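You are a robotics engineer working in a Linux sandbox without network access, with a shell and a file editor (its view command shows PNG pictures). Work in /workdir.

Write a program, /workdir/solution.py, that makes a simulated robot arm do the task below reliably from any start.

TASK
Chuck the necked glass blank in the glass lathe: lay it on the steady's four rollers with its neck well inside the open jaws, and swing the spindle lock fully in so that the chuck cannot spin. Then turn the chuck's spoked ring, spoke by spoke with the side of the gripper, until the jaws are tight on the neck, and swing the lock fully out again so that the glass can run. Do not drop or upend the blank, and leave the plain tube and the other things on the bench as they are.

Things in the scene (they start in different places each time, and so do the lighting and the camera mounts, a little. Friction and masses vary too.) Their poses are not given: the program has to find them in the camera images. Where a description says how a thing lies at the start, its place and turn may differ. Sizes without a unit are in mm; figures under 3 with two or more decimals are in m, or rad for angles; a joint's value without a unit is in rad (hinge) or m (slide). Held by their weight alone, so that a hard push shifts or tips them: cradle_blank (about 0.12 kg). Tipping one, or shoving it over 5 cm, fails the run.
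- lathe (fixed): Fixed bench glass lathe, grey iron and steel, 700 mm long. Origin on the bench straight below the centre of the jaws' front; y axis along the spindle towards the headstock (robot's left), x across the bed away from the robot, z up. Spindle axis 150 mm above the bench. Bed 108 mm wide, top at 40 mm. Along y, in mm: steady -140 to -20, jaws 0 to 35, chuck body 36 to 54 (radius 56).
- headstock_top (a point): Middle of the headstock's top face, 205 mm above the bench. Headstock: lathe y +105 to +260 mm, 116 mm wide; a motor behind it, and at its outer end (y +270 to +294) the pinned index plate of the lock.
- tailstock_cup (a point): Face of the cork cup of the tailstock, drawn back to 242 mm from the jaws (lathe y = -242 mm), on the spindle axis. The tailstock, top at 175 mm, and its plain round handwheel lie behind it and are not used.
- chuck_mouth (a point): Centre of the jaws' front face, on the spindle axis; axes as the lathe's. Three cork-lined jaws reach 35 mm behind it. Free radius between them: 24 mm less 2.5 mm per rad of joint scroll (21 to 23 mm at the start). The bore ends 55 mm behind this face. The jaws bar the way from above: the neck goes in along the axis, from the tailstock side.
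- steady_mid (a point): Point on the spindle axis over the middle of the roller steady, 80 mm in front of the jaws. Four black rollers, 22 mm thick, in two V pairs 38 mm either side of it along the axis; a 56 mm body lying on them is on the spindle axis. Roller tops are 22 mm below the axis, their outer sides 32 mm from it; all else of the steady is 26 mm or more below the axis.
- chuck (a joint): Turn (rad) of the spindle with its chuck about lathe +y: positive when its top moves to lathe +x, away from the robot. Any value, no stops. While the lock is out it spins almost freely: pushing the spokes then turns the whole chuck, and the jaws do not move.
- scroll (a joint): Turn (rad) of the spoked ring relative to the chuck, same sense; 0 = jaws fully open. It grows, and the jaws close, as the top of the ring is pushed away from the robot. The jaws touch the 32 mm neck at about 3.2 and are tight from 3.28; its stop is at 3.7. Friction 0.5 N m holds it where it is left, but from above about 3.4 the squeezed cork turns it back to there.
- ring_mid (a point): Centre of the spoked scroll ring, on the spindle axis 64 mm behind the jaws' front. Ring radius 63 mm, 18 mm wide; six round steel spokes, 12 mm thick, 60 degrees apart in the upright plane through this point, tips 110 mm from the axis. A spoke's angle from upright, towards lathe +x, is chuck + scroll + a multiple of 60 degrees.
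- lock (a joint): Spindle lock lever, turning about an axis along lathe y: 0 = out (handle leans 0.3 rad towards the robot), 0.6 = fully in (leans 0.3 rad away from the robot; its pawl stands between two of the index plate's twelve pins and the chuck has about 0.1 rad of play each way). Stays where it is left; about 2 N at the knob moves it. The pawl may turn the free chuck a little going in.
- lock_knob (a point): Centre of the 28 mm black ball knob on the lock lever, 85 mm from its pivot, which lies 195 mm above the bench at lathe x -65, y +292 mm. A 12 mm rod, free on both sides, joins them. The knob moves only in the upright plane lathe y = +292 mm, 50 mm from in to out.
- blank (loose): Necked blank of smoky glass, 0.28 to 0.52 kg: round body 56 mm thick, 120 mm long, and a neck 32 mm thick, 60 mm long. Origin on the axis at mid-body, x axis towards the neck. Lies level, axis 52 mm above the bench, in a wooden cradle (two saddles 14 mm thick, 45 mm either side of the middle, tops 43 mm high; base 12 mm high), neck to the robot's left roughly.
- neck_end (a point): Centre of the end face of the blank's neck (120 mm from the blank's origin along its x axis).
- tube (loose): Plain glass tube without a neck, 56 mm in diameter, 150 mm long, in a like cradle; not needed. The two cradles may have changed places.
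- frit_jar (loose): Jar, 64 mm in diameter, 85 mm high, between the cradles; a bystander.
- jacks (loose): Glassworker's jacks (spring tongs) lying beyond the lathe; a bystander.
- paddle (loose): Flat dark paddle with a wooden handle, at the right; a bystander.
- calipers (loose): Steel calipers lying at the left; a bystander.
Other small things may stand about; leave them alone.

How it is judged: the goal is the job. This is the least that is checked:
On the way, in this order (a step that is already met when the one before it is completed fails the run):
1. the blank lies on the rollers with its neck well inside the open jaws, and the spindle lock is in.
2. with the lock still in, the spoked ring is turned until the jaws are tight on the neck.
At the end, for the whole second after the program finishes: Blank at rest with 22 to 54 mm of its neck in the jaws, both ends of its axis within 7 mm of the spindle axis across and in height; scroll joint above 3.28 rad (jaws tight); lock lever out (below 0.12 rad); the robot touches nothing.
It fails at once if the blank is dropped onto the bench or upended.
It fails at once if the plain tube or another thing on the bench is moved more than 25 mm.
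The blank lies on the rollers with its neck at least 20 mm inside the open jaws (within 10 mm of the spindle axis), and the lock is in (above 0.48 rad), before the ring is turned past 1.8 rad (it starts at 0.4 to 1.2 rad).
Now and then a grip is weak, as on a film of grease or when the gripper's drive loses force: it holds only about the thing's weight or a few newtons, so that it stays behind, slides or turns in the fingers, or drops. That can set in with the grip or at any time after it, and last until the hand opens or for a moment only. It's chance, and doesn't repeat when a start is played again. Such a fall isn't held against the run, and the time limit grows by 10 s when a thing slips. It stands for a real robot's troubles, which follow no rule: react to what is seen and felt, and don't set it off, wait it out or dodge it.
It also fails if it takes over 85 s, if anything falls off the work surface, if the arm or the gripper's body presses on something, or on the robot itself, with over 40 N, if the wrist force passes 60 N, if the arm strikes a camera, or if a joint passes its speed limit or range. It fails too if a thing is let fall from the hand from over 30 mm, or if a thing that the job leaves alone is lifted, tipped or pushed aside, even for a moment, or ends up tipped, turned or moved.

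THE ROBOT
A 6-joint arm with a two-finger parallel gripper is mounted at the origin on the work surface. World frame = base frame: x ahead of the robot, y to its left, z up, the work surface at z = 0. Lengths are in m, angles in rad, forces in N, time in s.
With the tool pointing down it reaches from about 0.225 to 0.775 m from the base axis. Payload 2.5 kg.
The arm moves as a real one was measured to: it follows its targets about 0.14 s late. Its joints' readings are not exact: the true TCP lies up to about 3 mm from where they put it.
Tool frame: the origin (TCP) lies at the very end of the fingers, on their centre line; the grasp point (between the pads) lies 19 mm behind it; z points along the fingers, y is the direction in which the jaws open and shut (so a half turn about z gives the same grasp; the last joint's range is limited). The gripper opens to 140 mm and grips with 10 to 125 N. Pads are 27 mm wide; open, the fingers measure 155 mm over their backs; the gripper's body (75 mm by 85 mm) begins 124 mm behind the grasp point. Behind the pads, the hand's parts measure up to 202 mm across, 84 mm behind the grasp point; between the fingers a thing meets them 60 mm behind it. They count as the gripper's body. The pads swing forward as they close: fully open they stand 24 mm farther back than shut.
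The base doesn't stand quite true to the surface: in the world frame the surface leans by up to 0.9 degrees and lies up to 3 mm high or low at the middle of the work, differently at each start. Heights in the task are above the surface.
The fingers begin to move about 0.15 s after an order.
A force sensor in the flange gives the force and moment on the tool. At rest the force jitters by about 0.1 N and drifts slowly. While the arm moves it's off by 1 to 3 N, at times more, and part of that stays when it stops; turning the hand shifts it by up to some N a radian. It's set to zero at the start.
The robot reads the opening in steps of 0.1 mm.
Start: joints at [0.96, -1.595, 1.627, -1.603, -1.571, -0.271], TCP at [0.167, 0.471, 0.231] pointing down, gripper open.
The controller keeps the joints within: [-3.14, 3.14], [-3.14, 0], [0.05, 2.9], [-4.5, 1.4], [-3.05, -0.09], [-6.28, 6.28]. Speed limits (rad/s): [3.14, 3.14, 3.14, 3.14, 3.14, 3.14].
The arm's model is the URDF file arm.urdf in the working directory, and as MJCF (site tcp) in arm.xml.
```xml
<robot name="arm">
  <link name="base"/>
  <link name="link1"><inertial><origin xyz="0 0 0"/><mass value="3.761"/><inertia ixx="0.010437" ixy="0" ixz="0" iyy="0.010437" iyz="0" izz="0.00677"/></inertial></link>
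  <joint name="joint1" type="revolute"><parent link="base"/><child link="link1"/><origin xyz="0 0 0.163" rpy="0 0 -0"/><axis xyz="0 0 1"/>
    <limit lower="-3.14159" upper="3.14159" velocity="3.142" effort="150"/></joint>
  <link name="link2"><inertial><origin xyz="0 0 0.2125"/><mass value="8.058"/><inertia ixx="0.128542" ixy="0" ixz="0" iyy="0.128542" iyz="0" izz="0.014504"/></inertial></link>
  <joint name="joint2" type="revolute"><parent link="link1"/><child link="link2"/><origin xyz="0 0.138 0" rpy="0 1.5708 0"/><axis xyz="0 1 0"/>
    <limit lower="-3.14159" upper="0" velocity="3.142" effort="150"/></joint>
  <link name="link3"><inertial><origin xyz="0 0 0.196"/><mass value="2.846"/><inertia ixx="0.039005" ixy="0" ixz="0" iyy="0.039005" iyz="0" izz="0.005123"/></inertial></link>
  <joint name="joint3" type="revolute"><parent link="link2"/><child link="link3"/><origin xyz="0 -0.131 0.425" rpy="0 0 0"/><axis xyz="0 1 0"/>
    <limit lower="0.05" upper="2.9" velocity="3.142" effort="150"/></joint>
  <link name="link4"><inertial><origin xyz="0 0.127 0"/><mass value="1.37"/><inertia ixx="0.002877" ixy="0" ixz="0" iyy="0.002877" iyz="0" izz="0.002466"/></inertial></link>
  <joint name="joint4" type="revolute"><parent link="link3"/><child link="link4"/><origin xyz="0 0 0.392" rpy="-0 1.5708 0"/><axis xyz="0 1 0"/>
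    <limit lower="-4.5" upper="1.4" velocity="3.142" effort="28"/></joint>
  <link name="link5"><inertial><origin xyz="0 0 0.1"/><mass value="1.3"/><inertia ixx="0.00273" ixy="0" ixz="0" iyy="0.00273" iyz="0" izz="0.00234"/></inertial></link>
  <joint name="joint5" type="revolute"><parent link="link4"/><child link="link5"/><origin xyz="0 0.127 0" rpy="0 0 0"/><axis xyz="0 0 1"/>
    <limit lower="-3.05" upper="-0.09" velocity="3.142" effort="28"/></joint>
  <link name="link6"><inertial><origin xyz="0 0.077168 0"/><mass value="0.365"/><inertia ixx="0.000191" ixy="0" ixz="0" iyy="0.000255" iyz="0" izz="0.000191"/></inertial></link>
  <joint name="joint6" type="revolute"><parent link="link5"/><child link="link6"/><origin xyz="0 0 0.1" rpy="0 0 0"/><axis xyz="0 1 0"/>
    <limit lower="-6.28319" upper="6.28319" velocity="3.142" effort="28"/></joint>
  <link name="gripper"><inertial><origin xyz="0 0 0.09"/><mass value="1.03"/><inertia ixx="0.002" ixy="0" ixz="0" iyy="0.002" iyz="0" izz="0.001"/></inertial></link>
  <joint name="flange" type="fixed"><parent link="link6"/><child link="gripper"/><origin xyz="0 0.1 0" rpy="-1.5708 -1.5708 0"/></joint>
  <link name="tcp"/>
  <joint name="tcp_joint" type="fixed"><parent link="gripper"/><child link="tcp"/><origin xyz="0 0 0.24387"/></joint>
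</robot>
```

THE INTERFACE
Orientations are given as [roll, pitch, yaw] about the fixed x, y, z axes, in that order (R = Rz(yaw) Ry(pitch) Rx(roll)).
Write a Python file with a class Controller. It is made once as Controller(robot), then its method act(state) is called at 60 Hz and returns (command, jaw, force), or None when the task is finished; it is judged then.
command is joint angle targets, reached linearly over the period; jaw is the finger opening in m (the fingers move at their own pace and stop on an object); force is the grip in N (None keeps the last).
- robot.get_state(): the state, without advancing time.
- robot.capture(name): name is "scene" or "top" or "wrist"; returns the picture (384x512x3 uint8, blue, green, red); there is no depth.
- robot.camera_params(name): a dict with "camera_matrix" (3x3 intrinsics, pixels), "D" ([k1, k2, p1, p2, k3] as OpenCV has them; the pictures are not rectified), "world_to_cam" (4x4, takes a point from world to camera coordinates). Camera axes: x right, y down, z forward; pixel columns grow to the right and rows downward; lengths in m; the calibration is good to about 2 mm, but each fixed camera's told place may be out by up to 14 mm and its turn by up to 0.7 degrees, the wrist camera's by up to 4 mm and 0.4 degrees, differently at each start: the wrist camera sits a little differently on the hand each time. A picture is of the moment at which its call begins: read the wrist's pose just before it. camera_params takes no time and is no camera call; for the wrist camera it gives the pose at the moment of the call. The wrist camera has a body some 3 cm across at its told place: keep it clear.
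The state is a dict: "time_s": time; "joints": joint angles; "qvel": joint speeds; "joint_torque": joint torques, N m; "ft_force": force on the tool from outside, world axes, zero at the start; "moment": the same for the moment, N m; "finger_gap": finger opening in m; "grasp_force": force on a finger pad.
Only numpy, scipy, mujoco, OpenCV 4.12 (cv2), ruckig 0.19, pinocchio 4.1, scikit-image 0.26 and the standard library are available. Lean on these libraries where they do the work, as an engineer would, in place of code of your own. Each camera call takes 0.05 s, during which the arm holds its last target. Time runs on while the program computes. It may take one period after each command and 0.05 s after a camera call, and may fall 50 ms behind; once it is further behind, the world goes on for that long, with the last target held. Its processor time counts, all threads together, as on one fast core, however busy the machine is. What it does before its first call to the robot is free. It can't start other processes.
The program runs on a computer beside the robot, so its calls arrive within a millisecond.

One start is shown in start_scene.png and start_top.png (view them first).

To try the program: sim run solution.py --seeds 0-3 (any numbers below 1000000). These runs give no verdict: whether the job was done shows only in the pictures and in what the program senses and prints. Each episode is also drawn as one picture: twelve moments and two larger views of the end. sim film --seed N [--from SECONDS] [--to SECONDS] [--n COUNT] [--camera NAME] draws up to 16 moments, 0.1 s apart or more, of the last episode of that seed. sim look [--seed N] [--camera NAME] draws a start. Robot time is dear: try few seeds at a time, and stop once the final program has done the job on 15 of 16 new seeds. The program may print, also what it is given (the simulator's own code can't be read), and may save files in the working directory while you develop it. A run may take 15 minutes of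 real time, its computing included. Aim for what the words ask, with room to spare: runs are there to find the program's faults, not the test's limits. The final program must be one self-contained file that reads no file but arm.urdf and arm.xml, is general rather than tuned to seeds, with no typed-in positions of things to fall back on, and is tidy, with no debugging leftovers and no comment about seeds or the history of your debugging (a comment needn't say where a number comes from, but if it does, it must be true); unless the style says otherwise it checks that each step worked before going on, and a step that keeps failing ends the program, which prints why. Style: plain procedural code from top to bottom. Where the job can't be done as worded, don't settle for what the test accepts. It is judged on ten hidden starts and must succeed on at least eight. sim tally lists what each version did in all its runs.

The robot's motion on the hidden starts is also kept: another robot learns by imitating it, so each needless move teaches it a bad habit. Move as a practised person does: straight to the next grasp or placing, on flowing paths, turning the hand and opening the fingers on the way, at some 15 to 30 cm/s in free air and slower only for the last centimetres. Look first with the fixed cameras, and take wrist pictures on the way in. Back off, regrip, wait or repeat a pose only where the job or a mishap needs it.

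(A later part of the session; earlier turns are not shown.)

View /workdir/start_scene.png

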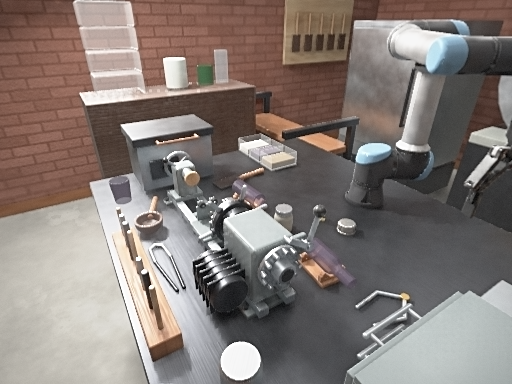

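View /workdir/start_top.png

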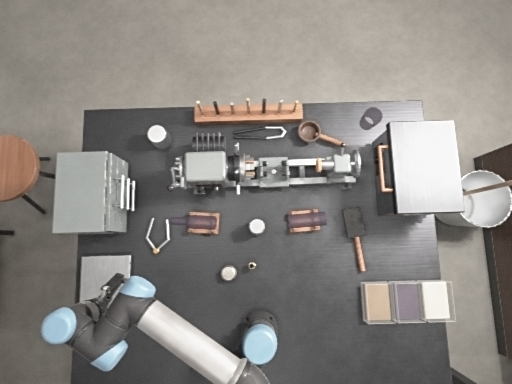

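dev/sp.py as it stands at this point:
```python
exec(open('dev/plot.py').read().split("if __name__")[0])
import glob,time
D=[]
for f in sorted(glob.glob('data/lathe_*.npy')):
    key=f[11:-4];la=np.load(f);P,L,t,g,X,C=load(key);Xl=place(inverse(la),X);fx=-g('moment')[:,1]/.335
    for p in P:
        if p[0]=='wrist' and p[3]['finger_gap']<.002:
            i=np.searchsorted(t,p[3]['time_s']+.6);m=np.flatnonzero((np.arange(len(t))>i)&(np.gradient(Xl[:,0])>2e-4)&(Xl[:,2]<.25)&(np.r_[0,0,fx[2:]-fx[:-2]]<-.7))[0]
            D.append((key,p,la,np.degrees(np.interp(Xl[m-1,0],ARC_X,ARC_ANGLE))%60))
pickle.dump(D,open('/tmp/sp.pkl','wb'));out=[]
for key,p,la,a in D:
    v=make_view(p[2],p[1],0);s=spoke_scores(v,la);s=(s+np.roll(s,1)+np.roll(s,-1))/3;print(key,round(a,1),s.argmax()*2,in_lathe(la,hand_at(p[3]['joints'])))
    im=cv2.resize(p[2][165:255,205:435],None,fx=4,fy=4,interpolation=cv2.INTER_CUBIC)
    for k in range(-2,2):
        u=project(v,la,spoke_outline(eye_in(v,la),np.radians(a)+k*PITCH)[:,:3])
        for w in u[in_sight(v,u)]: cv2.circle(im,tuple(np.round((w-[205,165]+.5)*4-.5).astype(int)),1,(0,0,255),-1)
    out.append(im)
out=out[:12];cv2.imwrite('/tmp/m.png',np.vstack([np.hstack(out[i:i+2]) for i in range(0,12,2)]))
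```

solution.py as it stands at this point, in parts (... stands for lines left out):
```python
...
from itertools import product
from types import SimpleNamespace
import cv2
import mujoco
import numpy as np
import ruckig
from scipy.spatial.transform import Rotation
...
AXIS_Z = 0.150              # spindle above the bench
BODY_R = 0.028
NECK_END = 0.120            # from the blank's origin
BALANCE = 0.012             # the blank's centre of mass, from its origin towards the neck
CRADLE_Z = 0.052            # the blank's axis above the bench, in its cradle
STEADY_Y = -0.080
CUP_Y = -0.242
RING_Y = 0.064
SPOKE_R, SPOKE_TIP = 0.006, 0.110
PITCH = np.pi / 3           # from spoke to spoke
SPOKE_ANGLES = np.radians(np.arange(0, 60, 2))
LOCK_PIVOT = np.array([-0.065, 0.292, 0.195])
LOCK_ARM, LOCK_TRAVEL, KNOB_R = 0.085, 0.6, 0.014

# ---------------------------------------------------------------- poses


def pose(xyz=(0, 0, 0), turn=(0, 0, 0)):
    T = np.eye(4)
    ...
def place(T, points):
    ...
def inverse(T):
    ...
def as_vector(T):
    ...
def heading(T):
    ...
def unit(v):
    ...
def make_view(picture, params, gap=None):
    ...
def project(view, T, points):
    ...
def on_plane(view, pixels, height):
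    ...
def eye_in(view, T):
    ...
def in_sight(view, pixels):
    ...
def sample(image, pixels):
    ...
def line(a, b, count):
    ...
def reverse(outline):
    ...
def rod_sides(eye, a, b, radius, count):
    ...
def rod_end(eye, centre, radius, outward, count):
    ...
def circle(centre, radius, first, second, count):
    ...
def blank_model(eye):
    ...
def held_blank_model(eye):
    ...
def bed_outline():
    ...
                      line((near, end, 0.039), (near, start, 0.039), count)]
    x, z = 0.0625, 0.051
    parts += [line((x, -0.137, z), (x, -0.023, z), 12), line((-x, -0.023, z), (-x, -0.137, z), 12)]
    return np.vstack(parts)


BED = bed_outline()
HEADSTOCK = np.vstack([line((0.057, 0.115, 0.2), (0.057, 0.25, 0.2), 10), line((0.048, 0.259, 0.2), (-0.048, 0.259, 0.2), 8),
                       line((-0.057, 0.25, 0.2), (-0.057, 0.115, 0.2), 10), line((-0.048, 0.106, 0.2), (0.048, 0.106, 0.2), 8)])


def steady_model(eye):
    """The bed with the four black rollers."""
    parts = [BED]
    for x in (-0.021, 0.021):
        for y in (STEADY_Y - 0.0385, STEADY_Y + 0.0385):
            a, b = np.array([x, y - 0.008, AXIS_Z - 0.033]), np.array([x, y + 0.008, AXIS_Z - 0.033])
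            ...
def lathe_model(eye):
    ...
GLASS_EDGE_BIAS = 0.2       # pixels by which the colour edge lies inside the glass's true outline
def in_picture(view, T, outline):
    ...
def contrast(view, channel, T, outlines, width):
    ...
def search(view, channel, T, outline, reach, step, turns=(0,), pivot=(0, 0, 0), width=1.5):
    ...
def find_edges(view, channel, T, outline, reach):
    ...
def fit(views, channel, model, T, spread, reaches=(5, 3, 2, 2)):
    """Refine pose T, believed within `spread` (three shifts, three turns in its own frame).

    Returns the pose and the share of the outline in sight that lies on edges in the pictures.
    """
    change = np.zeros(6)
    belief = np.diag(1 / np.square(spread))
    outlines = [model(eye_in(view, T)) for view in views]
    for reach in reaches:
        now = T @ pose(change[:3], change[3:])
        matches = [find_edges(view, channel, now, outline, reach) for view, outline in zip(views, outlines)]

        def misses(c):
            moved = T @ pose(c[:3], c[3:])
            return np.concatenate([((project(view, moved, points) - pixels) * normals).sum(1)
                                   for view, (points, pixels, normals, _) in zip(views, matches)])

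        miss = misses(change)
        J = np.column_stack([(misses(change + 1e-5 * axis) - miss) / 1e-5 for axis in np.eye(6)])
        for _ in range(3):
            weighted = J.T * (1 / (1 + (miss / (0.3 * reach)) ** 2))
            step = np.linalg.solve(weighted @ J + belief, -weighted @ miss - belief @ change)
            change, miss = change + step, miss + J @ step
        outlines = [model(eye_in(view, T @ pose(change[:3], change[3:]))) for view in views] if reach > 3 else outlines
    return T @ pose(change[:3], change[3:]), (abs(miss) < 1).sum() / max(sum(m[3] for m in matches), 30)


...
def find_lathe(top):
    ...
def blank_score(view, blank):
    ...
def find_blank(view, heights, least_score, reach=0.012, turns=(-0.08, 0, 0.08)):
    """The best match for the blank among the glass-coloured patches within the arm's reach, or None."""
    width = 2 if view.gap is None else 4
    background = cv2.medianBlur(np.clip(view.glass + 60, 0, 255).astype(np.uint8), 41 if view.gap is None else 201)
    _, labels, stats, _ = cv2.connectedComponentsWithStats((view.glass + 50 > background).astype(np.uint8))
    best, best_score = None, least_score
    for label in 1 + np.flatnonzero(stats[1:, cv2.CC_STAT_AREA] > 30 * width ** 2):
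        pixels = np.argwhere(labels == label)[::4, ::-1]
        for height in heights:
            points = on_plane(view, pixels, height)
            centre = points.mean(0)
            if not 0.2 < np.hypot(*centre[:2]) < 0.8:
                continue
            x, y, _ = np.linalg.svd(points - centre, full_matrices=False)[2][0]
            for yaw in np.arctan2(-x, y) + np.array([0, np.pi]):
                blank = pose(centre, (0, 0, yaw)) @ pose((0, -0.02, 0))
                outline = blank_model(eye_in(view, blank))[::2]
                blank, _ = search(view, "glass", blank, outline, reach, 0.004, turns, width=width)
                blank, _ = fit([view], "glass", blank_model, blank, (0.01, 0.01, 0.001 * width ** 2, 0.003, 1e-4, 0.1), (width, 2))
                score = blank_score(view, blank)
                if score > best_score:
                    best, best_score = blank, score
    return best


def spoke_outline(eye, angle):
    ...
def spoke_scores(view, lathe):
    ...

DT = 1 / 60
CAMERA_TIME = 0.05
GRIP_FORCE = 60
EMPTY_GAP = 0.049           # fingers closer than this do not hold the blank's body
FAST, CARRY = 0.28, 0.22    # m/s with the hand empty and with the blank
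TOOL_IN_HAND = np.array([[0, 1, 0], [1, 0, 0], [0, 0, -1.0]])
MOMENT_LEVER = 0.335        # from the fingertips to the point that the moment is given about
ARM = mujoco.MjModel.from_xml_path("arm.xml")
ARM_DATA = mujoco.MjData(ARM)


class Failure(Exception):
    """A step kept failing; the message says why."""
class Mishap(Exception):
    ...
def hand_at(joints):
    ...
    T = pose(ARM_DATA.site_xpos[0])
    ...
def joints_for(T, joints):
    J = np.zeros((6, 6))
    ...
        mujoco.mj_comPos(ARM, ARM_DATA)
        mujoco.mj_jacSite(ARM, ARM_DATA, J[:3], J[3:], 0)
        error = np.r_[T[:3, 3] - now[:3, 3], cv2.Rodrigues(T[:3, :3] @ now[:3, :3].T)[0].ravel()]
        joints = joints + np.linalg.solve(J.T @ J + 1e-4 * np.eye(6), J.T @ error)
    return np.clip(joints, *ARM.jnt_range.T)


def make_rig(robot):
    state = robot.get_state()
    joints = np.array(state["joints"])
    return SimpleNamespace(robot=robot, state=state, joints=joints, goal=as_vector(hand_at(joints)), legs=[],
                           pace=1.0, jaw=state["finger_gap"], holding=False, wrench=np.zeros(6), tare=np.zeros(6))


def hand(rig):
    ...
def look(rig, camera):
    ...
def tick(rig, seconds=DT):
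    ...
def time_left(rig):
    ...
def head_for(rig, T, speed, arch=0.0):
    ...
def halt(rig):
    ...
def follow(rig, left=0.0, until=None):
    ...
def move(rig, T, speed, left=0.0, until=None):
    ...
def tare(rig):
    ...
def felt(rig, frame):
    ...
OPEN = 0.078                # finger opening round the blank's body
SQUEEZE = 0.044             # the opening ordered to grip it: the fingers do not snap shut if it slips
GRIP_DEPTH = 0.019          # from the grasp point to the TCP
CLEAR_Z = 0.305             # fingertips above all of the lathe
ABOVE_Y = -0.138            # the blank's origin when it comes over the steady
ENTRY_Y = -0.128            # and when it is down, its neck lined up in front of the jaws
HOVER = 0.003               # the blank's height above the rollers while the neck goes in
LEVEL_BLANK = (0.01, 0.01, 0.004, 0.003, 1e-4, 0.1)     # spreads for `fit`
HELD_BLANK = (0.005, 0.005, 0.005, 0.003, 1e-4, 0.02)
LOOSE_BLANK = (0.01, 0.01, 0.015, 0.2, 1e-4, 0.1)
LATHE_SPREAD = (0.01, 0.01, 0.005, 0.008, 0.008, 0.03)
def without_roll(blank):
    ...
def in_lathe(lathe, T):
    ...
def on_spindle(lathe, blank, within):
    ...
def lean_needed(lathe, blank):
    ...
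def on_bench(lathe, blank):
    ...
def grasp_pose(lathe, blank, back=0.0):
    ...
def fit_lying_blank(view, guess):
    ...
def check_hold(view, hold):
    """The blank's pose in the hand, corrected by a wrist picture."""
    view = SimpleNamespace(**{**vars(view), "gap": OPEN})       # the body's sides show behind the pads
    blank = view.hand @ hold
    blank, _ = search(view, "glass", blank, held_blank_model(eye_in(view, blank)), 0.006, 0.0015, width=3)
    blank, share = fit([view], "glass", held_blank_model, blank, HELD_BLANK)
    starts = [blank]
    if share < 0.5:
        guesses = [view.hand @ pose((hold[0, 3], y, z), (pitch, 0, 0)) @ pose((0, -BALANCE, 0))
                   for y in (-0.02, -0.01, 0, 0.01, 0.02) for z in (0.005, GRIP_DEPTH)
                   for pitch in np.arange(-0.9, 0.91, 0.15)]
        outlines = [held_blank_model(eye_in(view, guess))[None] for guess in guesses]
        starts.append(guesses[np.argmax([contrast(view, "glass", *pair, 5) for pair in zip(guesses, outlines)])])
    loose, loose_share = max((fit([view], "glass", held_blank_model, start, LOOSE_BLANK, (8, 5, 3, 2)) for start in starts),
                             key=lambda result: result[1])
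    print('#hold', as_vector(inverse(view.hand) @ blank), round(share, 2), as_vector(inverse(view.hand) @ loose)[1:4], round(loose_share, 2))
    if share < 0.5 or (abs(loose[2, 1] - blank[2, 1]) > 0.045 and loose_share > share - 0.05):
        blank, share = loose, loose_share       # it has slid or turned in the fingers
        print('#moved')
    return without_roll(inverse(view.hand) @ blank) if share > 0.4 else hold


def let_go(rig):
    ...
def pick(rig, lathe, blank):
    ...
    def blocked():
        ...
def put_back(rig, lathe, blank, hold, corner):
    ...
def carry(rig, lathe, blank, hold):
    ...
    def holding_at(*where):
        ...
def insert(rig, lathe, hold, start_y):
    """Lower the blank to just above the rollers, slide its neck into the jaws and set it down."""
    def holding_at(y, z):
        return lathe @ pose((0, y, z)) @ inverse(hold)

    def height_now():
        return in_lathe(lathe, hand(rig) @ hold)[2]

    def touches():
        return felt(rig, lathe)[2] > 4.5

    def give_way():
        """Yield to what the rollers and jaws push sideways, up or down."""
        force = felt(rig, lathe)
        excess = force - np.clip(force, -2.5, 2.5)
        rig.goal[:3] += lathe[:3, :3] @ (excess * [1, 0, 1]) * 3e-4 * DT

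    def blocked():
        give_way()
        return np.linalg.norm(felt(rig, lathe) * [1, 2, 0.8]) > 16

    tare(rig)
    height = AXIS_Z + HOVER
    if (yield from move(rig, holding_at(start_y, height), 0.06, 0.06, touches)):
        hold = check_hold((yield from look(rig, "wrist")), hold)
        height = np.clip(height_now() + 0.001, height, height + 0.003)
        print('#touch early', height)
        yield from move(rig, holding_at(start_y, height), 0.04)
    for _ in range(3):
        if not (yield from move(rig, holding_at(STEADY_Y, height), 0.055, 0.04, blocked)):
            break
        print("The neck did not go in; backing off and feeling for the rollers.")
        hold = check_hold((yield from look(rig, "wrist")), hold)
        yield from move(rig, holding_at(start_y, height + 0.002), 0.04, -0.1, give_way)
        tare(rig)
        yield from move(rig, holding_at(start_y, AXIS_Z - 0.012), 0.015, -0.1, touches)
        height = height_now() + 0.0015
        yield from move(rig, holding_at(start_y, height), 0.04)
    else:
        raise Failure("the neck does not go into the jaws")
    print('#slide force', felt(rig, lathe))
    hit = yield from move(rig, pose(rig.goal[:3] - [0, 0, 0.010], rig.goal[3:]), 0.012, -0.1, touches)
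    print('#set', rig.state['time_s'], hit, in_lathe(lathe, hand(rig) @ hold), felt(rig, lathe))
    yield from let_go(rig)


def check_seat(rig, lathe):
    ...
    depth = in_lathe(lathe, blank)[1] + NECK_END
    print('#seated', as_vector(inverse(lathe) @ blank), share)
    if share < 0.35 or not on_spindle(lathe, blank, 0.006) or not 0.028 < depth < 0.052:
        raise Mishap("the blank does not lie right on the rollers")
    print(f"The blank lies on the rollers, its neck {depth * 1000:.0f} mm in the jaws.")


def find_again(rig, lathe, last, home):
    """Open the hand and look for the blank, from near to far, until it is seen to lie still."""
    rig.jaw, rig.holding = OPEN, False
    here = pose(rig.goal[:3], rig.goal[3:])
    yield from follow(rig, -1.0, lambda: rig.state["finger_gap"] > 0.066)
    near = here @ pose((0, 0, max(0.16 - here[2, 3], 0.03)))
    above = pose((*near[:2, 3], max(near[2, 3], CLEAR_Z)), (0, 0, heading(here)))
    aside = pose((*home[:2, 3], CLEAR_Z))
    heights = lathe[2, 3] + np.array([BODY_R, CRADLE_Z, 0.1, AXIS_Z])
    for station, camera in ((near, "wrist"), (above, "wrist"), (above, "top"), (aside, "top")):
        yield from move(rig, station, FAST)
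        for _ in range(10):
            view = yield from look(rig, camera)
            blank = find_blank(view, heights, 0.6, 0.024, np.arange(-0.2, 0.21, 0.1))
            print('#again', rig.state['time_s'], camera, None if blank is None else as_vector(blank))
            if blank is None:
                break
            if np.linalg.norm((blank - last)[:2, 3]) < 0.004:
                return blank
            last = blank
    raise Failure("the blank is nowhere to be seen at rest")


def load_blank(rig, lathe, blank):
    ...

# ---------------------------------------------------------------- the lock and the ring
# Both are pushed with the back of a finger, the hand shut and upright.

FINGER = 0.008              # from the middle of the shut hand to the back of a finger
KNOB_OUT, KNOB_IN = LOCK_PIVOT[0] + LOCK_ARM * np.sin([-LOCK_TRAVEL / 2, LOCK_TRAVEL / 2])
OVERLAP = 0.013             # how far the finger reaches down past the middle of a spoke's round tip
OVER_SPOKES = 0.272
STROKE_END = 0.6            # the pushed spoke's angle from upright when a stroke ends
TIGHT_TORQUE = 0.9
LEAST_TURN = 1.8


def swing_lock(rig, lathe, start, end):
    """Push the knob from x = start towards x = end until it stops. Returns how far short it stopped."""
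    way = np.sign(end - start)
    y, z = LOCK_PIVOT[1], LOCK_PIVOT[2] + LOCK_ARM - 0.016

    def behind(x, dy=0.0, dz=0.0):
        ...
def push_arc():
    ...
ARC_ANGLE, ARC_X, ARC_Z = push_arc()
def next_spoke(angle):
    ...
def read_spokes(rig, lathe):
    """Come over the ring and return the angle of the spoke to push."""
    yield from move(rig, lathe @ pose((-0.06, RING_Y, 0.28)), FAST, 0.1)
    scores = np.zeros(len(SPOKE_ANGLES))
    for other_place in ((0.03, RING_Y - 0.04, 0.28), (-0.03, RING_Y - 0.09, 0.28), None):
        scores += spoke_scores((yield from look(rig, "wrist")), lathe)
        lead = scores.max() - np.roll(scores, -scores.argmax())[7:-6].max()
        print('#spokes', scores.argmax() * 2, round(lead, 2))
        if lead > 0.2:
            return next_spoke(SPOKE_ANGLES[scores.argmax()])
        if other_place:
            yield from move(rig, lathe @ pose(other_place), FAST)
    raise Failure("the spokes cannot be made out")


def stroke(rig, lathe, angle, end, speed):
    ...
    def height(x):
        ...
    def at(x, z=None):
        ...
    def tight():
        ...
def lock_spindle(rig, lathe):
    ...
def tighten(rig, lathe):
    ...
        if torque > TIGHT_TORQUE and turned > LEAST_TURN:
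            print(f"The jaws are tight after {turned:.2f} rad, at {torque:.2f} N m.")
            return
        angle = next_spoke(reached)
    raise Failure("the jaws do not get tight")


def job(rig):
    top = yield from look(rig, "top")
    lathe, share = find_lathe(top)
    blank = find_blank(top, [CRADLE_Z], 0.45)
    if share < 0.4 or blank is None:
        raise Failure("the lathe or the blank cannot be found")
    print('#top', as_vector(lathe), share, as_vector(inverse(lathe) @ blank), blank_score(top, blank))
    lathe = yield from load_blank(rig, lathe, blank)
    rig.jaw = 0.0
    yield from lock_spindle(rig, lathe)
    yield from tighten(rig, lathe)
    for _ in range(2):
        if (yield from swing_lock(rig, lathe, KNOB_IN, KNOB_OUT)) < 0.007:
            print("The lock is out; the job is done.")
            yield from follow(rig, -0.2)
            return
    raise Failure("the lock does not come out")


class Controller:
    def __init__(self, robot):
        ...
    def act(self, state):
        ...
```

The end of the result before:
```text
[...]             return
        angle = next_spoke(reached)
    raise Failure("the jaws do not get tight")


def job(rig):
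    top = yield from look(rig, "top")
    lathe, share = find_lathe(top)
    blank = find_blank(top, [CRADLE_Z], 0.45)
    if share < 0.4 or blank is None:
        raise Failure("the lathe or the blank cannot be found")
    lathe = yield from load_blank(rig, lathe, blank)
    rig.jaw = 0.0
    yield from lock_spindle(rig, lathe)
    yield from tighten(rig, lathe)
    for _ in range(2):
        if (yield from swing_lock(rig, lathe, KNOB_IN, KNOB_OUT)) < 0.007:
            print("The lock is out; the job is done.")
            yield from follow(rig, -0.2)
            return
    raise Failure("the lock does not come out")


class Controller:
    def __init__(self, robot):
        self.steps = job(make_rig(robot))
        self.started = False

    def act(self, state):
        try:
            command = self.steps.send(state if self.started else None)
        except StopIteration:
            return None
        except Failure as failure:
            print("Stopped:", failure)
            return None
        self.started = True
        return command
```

```bash
cd /workdir; cp dev/job.py dev/job_debug.py; python3 - <<'E'
import re
s=''.join(open(f'dev/{n}.py').read() for n in('head','vision','motion','job'))
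s=''.join(l for l in s.splitlines(True) if "print('#" not in l)
def r(a,b):
    global s
    assert a in s,a
    s=s.replace(a,b)
r("    hit = yield from move(rig, pose(rig.goal","    yield from move(rig, pose(rig.goal")
r('''    loose, loose_share = max((fit([view], "glass", held_blank_model, start, LOOSE_BLANK, (8, 5, 3, 2)) for start in starts),
                             key=lambda result: result[1])
''','''    fits = [fit([view], "glass", held_blank_model, start, LOOSE_BLANK, (8, 5, 3, 2)) for start in starts]
    loose, loose_share = max(fits, key=lambda result: result[1])
''')
r('''HEADSTOCK = np.vstack([line((0.057, 0.115, 0.2), (0.057, 0.25, 0.2), 10), line((0.048, 0.259, 0.2), (-0.048, 0.259, 0.2), 8),
                       line((-0.057, 0.25, 0.2), (-0.057, 0.115, 0.2), 10), line((-0.048, 0.106, 0.2), (0.048, 0.106, 0.2), 8)])''',
'''HEADSTOCK = np.vstack([line((0.057, 0.115, 0.2), (0.057, 0.25, 0.2), 10),
                       line((0.048, 0.259, 0.2), (-0.048, 0.259, 0.2), 8),
                       line((-0.057, 0.25, 0.2), (-0.057, 0.115, 0.2), 10),
                       line((-0.048, 0.106, 0.2), (0.048, 0.106, 0.2), 8)])''')
r('''        outlines = [model(eye_in(view, T @ pose(change[:3], change[3:]))) for view in views] if reach > 3 else outlines
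''','''        if reach > 3:
            outlines = [model(eye_in(view, T @ pose(change[:3], change[3:]))) for view in views]
''')
r('''                blank, _ = fit([view], "glass", blank_model, blank, (0.01, 0.01, 0.001 * width ** 2, 0.003, 1e-4, 0.1), (width, 2))
''','''                blank, _ = fit([view], "glass", blank_model, blank, spread, (width, 2))
''')
r('''    width = 2 if view.gap is None else 4
    background = cv2.medianBlur(np.clip(view.glass + 60, 0, 255).astype(np.uint8), 41 if view.gap is None else 201)
    _, labels, stats, _ = cv2.connectedComponentsWithStats((view.glass + 50 > background).astype(np.uint8))
''','''    width, window, height_spread = (2, 41, 0.004) if view.gap is None else (4, 201, 0.016)
    spread = (0.01, 0.01, height_spread, 0.003, 1e-4, 0.1)
    background = cv2.medianBlur(np.clip(view.glass + 60, 0, 255).astype(np.uint8), window) - 60.0
    _, labels, stats, _ = cv2.connectedComponentsWithStats((view.glass > background + 10).astype(np.uint8))
''')
r("MOMENT_LEVER = 0.335        # from the fingertips to the point that the moment is given about","MOMENT_LEVER = 0.335        # moment read per unit of sideways force near the fingertips")
r("OVER_SPOKES = 0.272\n","OVER_SPOKES = 0.272         # fingertip height between strokes\n")
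r("TIGHT_TORQUE = 0.9\n","TIGHT_TORQUE = 0.9          # N m: the ring's friction of 0.5, plus the squeezed cork\n")
r("LEAST_TURN = 1.8\n","LEAST_TURN = 1.8            # resistance met before this much turn cannot be the neck\n")
r("SPOKE_ANGLES = np.radians(np.arange(0, 60, 2))\n","SPOKE_ANGLES = np.radians(np.arange(0, 60, 2))      # the ring's positions that are told apart\n")
r("        lead = scores.max() - np.roll(scores, -scores.argmax())[7:-6].max()\n        if lead > 0.2:","        best_elsewhere = np.roll(scores, -scores.argmax())[7:-6].max()\n        if scores.max() > best_elsewhere + 0.2:")
r('''def make_rig(robot):
''','''def make_rig(robot):
    """All that changes as the arm works: the last state, the running legs, the hand's orders, the force."""
''')
r('''def job(rig):
''','''# ---------------------------------------------------------------- the job


def job(rig):
''')
r('''def find_again(rig, lathe, last, home):''','''def find_again(rig, lathe, last, home):''')
open('solution.py','w').write(s)
E
awk 'length>120{print FILENAME": "FNR}' solution.py; grep -n -i -e seed -e debug -e "'#" solution.py; wc -l solution.py; sed -n 1,40p solution.py; sed -n '/moving the arm/,/the blank$/p' solution.py; sim run solution.py --seeds 200-207 | grep -v drawn
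```

```text
941 solution.py
"""Chuck the necked blank in the glass lathe.

The lathe, the blank and the hand share one convention for their frames: y runs along the spindle
(towards the headstock, the neck and the wrist camera), x across, z up. Poses are 4x4 matrices.
The job is the generator `job` at the end of the file; it yields one command per control period.
"""
from itertools import product
from types import SimpleNamespace

import cv2
import mujoco
import numpy as np
import ruckig
from scipy.spatial.transform import Rotation

cv2.setNumThreads(1)

# ---------------------------------------------------------------- dimensions (m, rad)

AXIS_Z = 0.150              # spindle above the bench
BODY_R = 0.028
NECK_END = 0.120            # from the blank's origin
BALANCE = 0.012             # the blank's centre of mass, from its origin towards the neck
CRADLE_Z = 0.052            # the blank's axis above the bench, in its cradle
STEADY_Y = -0.080
CUP_Y = -0.242
RING_Y = 0.064
SPOKE_R, SPOKE_TIP = 0.006, 0.110
PITCH = np.pi / 3           # from spoke to spoke
SPOKE_ANGLES = np.radians(np.arange(0, 60, 2))      # the ring's positions that are told apart
LOCK_PIVOT = np.array([-0.065, 0.292, 0.195])
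LOCK_ARM, LOCK_TRAVEL, KNOB_R = 0.085, 0.6, 0.014

# ---------------------------------------------------------------- poses


def pose(xyz=(0, 0, 0), turn=(0, 0, 0)):
    T = np.eye(4)
    T[:3, :3] = cv2.Rodrigues(np.array(turn, float))[0]
    T[:3, 3] = xyz
# ---------------------------------------------------------------- moving the arm
# The hand's commanded pose is a sum of jerk-limited legs. A leg that starts before the
# last one has ended rounds the corner between them, or corrects the aim on the way.

DT = 1 / 60
CAMERA_TIME = 0.05
GRIP_FORCE = 60
EMPTY_GAP = 0.049           # fingers closer than this do not hold the blank's body
FAST, CARRY = 0.28, 0.22    # m/s with the hand empty and with the blank
seed 200: ran (30.86 s, 0.14 s of it while the program computed)
  peaks (forces smoothed over 0.04 s; joint_speed as a share of its limit): {'wrist_N': 16.17, 'joint_speed': 0.33}
  printed:
    The blank lies on the rollers, its neck 37 mm in the jaws.
    The lock is in.
    The jaws are tight after 3.44 rad, at 0.92 N m.
    The lock is out; the job is done.
seed 201: ran (28.92 s, 0.13 s of it while the program computed)
  peaks (forces smoothed over 0.04 s; joint_speed as a share of its limit): {'wrist_N': 16.21, 'joint_speed': 0.33}
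  printed:
    The blank lies on the rollers, its neck 39 mm in the jaws.
    The lock is in.
    The jaws are tight after 2.70 rad, at 0.91 N m.
    The lock is out; the job is done.
seed 202: ran (26.45 s, 0.15 s of it while the program computed)
  peaks (forces smoothed over 0.04 s; joint_speed as a share of its limit): {'wrist_N': 17.63, 'joint_speed': 0.33}
  printed:
    The blank lies on the rollers, its neck 37 mm in the jaws.
    The lock is in.
    The jaws are tight after 2.40 rad, at 0.90 N m.
    The lock is out; the job is done.
seed 203: ran (28.47 s, 0.12 s of it while the program computed)
  peaks (forces smoothed over 0.04 s; joint_speed as a share of its limit): {'wrist_N': 17.3, 'joint_speed': 0.34}
  printed:
    The blank lies on the rollers, its neck 40 mm in the jaws.
    The lock is in.
    The jaws are tight after 2.73 rad, at 0.91 N m.
    The lock is out; the job is done.
seed 204: ran (39.58 s, 0.11 s of it while the program computed)
  peaks (forces smoothed over 0.04 s; joint_speed as a share of its limit): {'wrist_N': 16.93, 'joint_speed': 0.34}
  printed:
    The blank lies on the rollers, its neck 38 mm in the jaws.
    The pawl stands on a pin; turning the chuck a little.
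    The pawl stands on a pin; turning the chuck a little.
    The lock is in.
    The jaws are tight after 3.15 rad, at 0.91 N m.
    The lock is out; the job is done.
seed 205: ran (38.35 s, 0.1 s of it while the program computed)
  peaks (forces smoothed over 0.04 s; joint_speed as a share of its limit): {'wrist_N': 17.01, 'joint_speed': 0.3}
  printed:
    The blank lies on the rollers, its neck 40 mm in the jaws.
    The pawl stands on a pin; turning the chuck a little.
    The pawl stands on a pin; turning the chuck a little.
    The lock is in.
    The jaws are tight after 2.55 rad, at 0.92 N m.
    The lock is out; the job is done.
seed 206: ran (30.64 s, 0.19 s of it while the program computed)
  peaks (forces smoothed over 0.04 s; joint_speed as a share of its limit): {'wrist_N': 17.64, 'joint_speed': 0.32}
  printed:
    The blank lies on the rollers, its neck 38 mm in the jaws.
    The lock is in.
    The jaws are tight after 3.35 rad, at 0.91 N m.
    The lock is out; the job is done.
seed 207: ran (29.71 s, 0.07 s of it while the program computed)
  peaks (forces smoothed over 0.04 s; joint_speed as a share of its limit): {'wrist_N': 20.82, 'joint_speed': 0.22}
  printed:
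    The neck did not go in; backing off and feeling for the rollers.
    The blank lies on the rollers, its neck 39 mm in the jaws.
    The lock is in.
    The jaws are tight after 3.26 rad, at 0.92 N m.
    The lock is out; the job is done.
8 run
```

```bash
cd /workdir; cp solution.py dev/final1.py; cat dev/head.py dev/vision.py dev/motion.py dev/job.py dev/shim.py > dev/logged.py; rm data/lathe_*; sim run dev/logged.py --seeds 204,205,207 | grep -v -e drawn -e printed | cut -c1-170; python3 dev/sp.py 2>&1 | head -8
```

```text
seed 204: ran (39.58 s, 0.12 s of it while the program computed)
  peaks (forces smoothed over 0.04 s; joint_speed as a share of its limit): {'wrist_N': 17.89, 'joint_speed': 0.34}
    key 7260
    #top [ 0.5936 -0.0287 -0.      0.      0.     -0.0469] 0.7711267605633803 [-0.1219 -0.1992  0.052  -0.     -0.      0.0272] 0.8763053894042969
    #b1 [ 0.4517 -0.2154  0.0502  0.0002 -0.     -0.0234] 0.6777777777777778 0.995503044128418
    #b2 [ 0.4509 -0.2138  0.0511 -0.0001  0.     -0.0236] 0.6888888888888889
    #grip 4.575 0.05346000000000001 60.06013870239258
    #lathe [ 0.5782 -0.0989  0.1508 -0.0021  0.0006 -0.0464] 0.6163522012578616
    #hold [-0.0002 -0.0113  0.0188  0.0002 -0.      0.0027] 0.74 [-0.0114  0.0191  0.0044] 0.77
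    #lathe [ 0.5785 -0.0989  0.1503 -0.0066  0.0007 -0.0486] 0.5981308411214953
    #hold [-0.0003 -0.0114  0.0186  0.0001  0.      0.0029] 0.79 [-0.0114  0.0187 -0.006 ] 0.74
    #slide force [ 0.1058  0.1656 -0.4105]
    #set 8.3917 True [ 0.     -0.0799  0.1503] [1.1309 0.2851 5.2134]
    #seated [ 0.0004 -0.0817  0.148   0.0024  0.      0.0047] 0.5888888888888889
    The blank lies on the rollers, its neck 38 mm in the jaws.
    #lock 12.0917 True 0.018117799164964594
    The pawl stands on a pin; turning the chuck a little.
    #spokes 10 0.61
    #stroke 15.28 0.17 0.43 [0.   0.   0.02 0.03 0.03 0.02 0.02 0.02 0.25 0.03 0.   0.36 0.08 0.08 0.  ]
    #lock 17.5583 True 0.01896321238567645
    The pawl stands on a pin; turning the chuck a little.
    #spokes 26 0.38
    #stroke 20.73 -0.59 -0.46 [ 0.   -0.03  0.02  0.07  0.07  0.05  0.04  0.07  0.06  0.07  0.06  0.04  0.02]
    #lock 23.6417 True -3.144346275451432e-05
    The lock is in.
    #spokes 38 0.61
    #stroke 27.36 -0.38 0.57 [0.   0.03 0.06 0.07 0.06 0.05 0.13 0.08 0.04 0.47 0.53 0.54 0.54 0.53 0.47 0.55 0.56 0.56 0.55 0.54 0.56 0.55 0.57 0.52 0.47]
    #stroke 30.56 -0.48 0.57 [0.   0.04 0.03 0.03 0.06 0.05 0.02 0.43 0.55 0.56 0.55 0.54 0.52 0.52 0.53 0.53 0.48 0.55 0.55 0.55 0.56 0.55 0.56 0.58 0.53 0.51 0.53]
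    #stroke 34.31 -0.48 0.68 [0.   0.   0.04 0.06 0.07 0.03 0.06 0.41 0.51 0.52 0.52 0.55 0.54 0.54 0.53 0.53 0.49 0.55 0.55 0.56 0.55 0.55 0.55 0.53 0.59 0.67 0.7  0.77 
    The jaws are tight after 3.15 rad, at 0.91 N m.
    #lock 37.525 True -0.002905668002742376
    The lock is out; the job is done.
seed 205: ran (38.28 s, 0.12 s of it while the program computed)
  peaks (forces smoothed over 0.04 s; joint_speed as a share of its limit): {'wrist_N': 17.33, 'joint_speed': 0.3}
    key 38506
    #top [ 0.5794 -0.0501 -0.      0.     -0.     -0.0462] 0.7816901408450704 [-0.1488 -0.2013  0.0516 -0.      0.     -0.1767] 0.706039309501648
    #b1 [ 0.4166 -0.2493  0.0484 -0.0001  0.     -0.2484] 0.5970149253731343 0.9671482086181641
    #b2 [ 0.4172 -0.2454  0.0507 -0.0001  0.     -0.2358] 0.7111111111111111
    #grip 4.45 0.05332800000000001 59.976258873939514
    #lathe [ 0.571  -0.1305  0.1533 -0.0034 -0.008  -0.0521] 0.6477987421383647
    #hold [-0.0014 -0.0116  0.0197 -0.0003  0.     -0.0033] 0.68 [-0.0113  0.0191 -0.0314] 0.75
    #lathe [ 0.5714 -0.13    0.1523 -0.0066 -0.0108 -0.0565] 0.6043613707165109
    #hold [-0.0012 -0.0116  0.0196 -0.0005  0.     -0.0016] 0.6 [-0.0116  0.0192 -0.0049] 0.63
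    #slide force [-0.057   0.2323  0.7088]
    #set 8.4333 True [-0.0003 -0.0799  0.149 ] [-1.5807  0.1368  5.2934]
    #seated [-0.0003 -0.0798  0.1504  0.0029 -0.     -0.0008] 0.7111111111111111
    The blank lies on the rollers, its neck 40 mm in the jaws.
    #lock 12.1333 True 0.018059795811639752
    The pawl stands on a pin; turning the chuck a little.
    #spokes 22 0.55
    #stroke 15.67 -0.66 -0.4 [ 0.    0.05  0.06  0.06  0.01  0.01  0.01 -0.01  0.14  0.07  0.11  0.08  0.26  0.19  0.12  0.11  0.05]
    #lock 17.85 True 0.01944114316599827
    The pawl stands on a pin; turning the chuck a little.
    #spokes 38 0.69
    #stroke 20.72 -0.38 -0.25 [0.   0.09 0.13 0.19 0.15 0.15 0.15 0.13 0.14 0.12 0.12 0.1 ]
    #lock 23.6167 True 0.0004250328709241094
    The lock is in.
    #spokes 48 0.62
    #stroke 27.08 -0.21 0.57 [ 0.    0.02  0.01  0.02  0.01 -0.   -0.02  0.11 -0.01 -0.    0.52  0.49  0.51  0.51  0.52  0.53  0.55  0.54  0.55  0.56  0.53  0.52]
    #stroke 30.28 -0.48 0.57 [ 0.   -0.03 -0.03  0.03  0.   -0.03  0.03  0.51  0.48  0.48  0.51  0.5   0.49  0.49  0.5   0.51  0.48  0.51  0.51  0.51  0.52  0.53  0.53  0
    #stroke 33.08 -0.48 0.23 [ 0.   -0.04 -0.05 -0.01  0.02  0.01  0.03  0.5   0.45  0.5   0.5   0.49  0.49  0.48  0.52  0.58  0.6   0.72  0.81  0.89  0.96]
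    The jaws are tight after 2.54 rad, at 0.91 N m.
    #lock 36.2333 True -0.0034313147905775526
    The lock is out; the job is done.
seed 207: ran (28.77 s, 0.13 s of it while the program computed)
  peaks (forces smoothed over 0.04 s; joint_speed as a share of its limit): {'wrist_N': 16.5, 'joint_speed': 0.22}
    key 27678
    #top [ 0.6292 -0.0409 -0.      0.      0.      0.0124] 0.778169014084507 [-0.1656  0.2082  0.0528  0.     -0.     -0.2658] 0.911289119720459
    #b1 [ 0.4706  0.1717  0.0569  0.0002 -0.     -0.271 ] 0.7538461538461538 1.0
    #b2 [ 0.471   0.1714  0.0563  0.0002 -0.     -0.2689] 0.7888888888888889
    #grip 3.35 0.05319600000000001 60.22015929222107
    #lathe [ 0.6399 -0.1162  0.1482 -0.0012  0.0079  0.0008] 0.6616541353383458
    #hold [-0.0017 -0.0128  0.0199 -0.     -0.      0.0011] 0.69 [-0.0125  0.0179  0.0197] 0.64
    #lathe [ 0.6394 -0.1156  0.1493 -0.0019  0.0098  0.0011] 0.5925925925925926
    #hold [-0.0018 -0.0126  0.0188 -0.0001 -0.      0.0011] 0.71 [-0.0124  0.0178  0.013 ] 0.67
    #slide force [-3.155  -0.9911  6.6129]
    #set 8.2167 True [-0.0004 -0.0841  0.1545] [-3.044  -0.8702  6.3474]
    #seated [-0.0008 -0.0834  0.1525  0.0004 -0.      0.0053] 0.6
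    The blank lies on the rollers, its neck 37 mm in the jaws.
    #lock 12.45 True 0.00291092690837514
    The lock is in.
    #spokes 32 0.61
    #stroke 16.42 -0.49 0.57 [0.   0.03 0.11 0.07 0.08 0.03 0.3  0.49 0.6  0.55 0.54 0.53 0.54 0.52 0.53 0.53 0.5  0.54 0.54 0.54 0.54 0.54 0.51 0.5  0.51 0.51 0.47]
    #stroke 19.62 -0.48 0.57 [0.   0.1  0.06 0.06 0.06 0.03 0.03 0.48 0.59 0.54 0.54 0.52 0.52 0.52 0.52 0.53 0.51 0.54 0.54 0.54 0.52 0.54 0.52 0.53 0.54 0.52 0.5 ]
    #stroke 23.42 -0.48 0.66 [ 0.    0.08  0.04  0.03  0.05 -0.02 -0.03  0.37  0.54  0.52  0.51  0.51  0.51  0.5   0.52  0.52  0.5   0.54  0.54  0.54  0.55  0.56  0.54  0
      0.89  0.9   0.94]
    The jaws are tight after 3.25 rad, at 0.91 N m.
    #lock 26.7167 True -0.005910115867243423
    The lock is out; the job is done.
3 run
27678 30.7 32 [-0.0611  0.0762  0.2803]
38506 22.2 22 [-0.0622  0.0772  0.2803]
38506 37.8 38 [-0.0622  0.0773  0.2804]
38506 48.9 48 [-0.061   0.0762  0.2803]
7260 11.1 10 [-0.0621  0.0772  0.2804]
7260 26.7 26 [-0.0622  0.0772  0.2804]
7260 37.5 38 [-0.0609  0.0762  0.2803]
Traceback (most recent call last):
```

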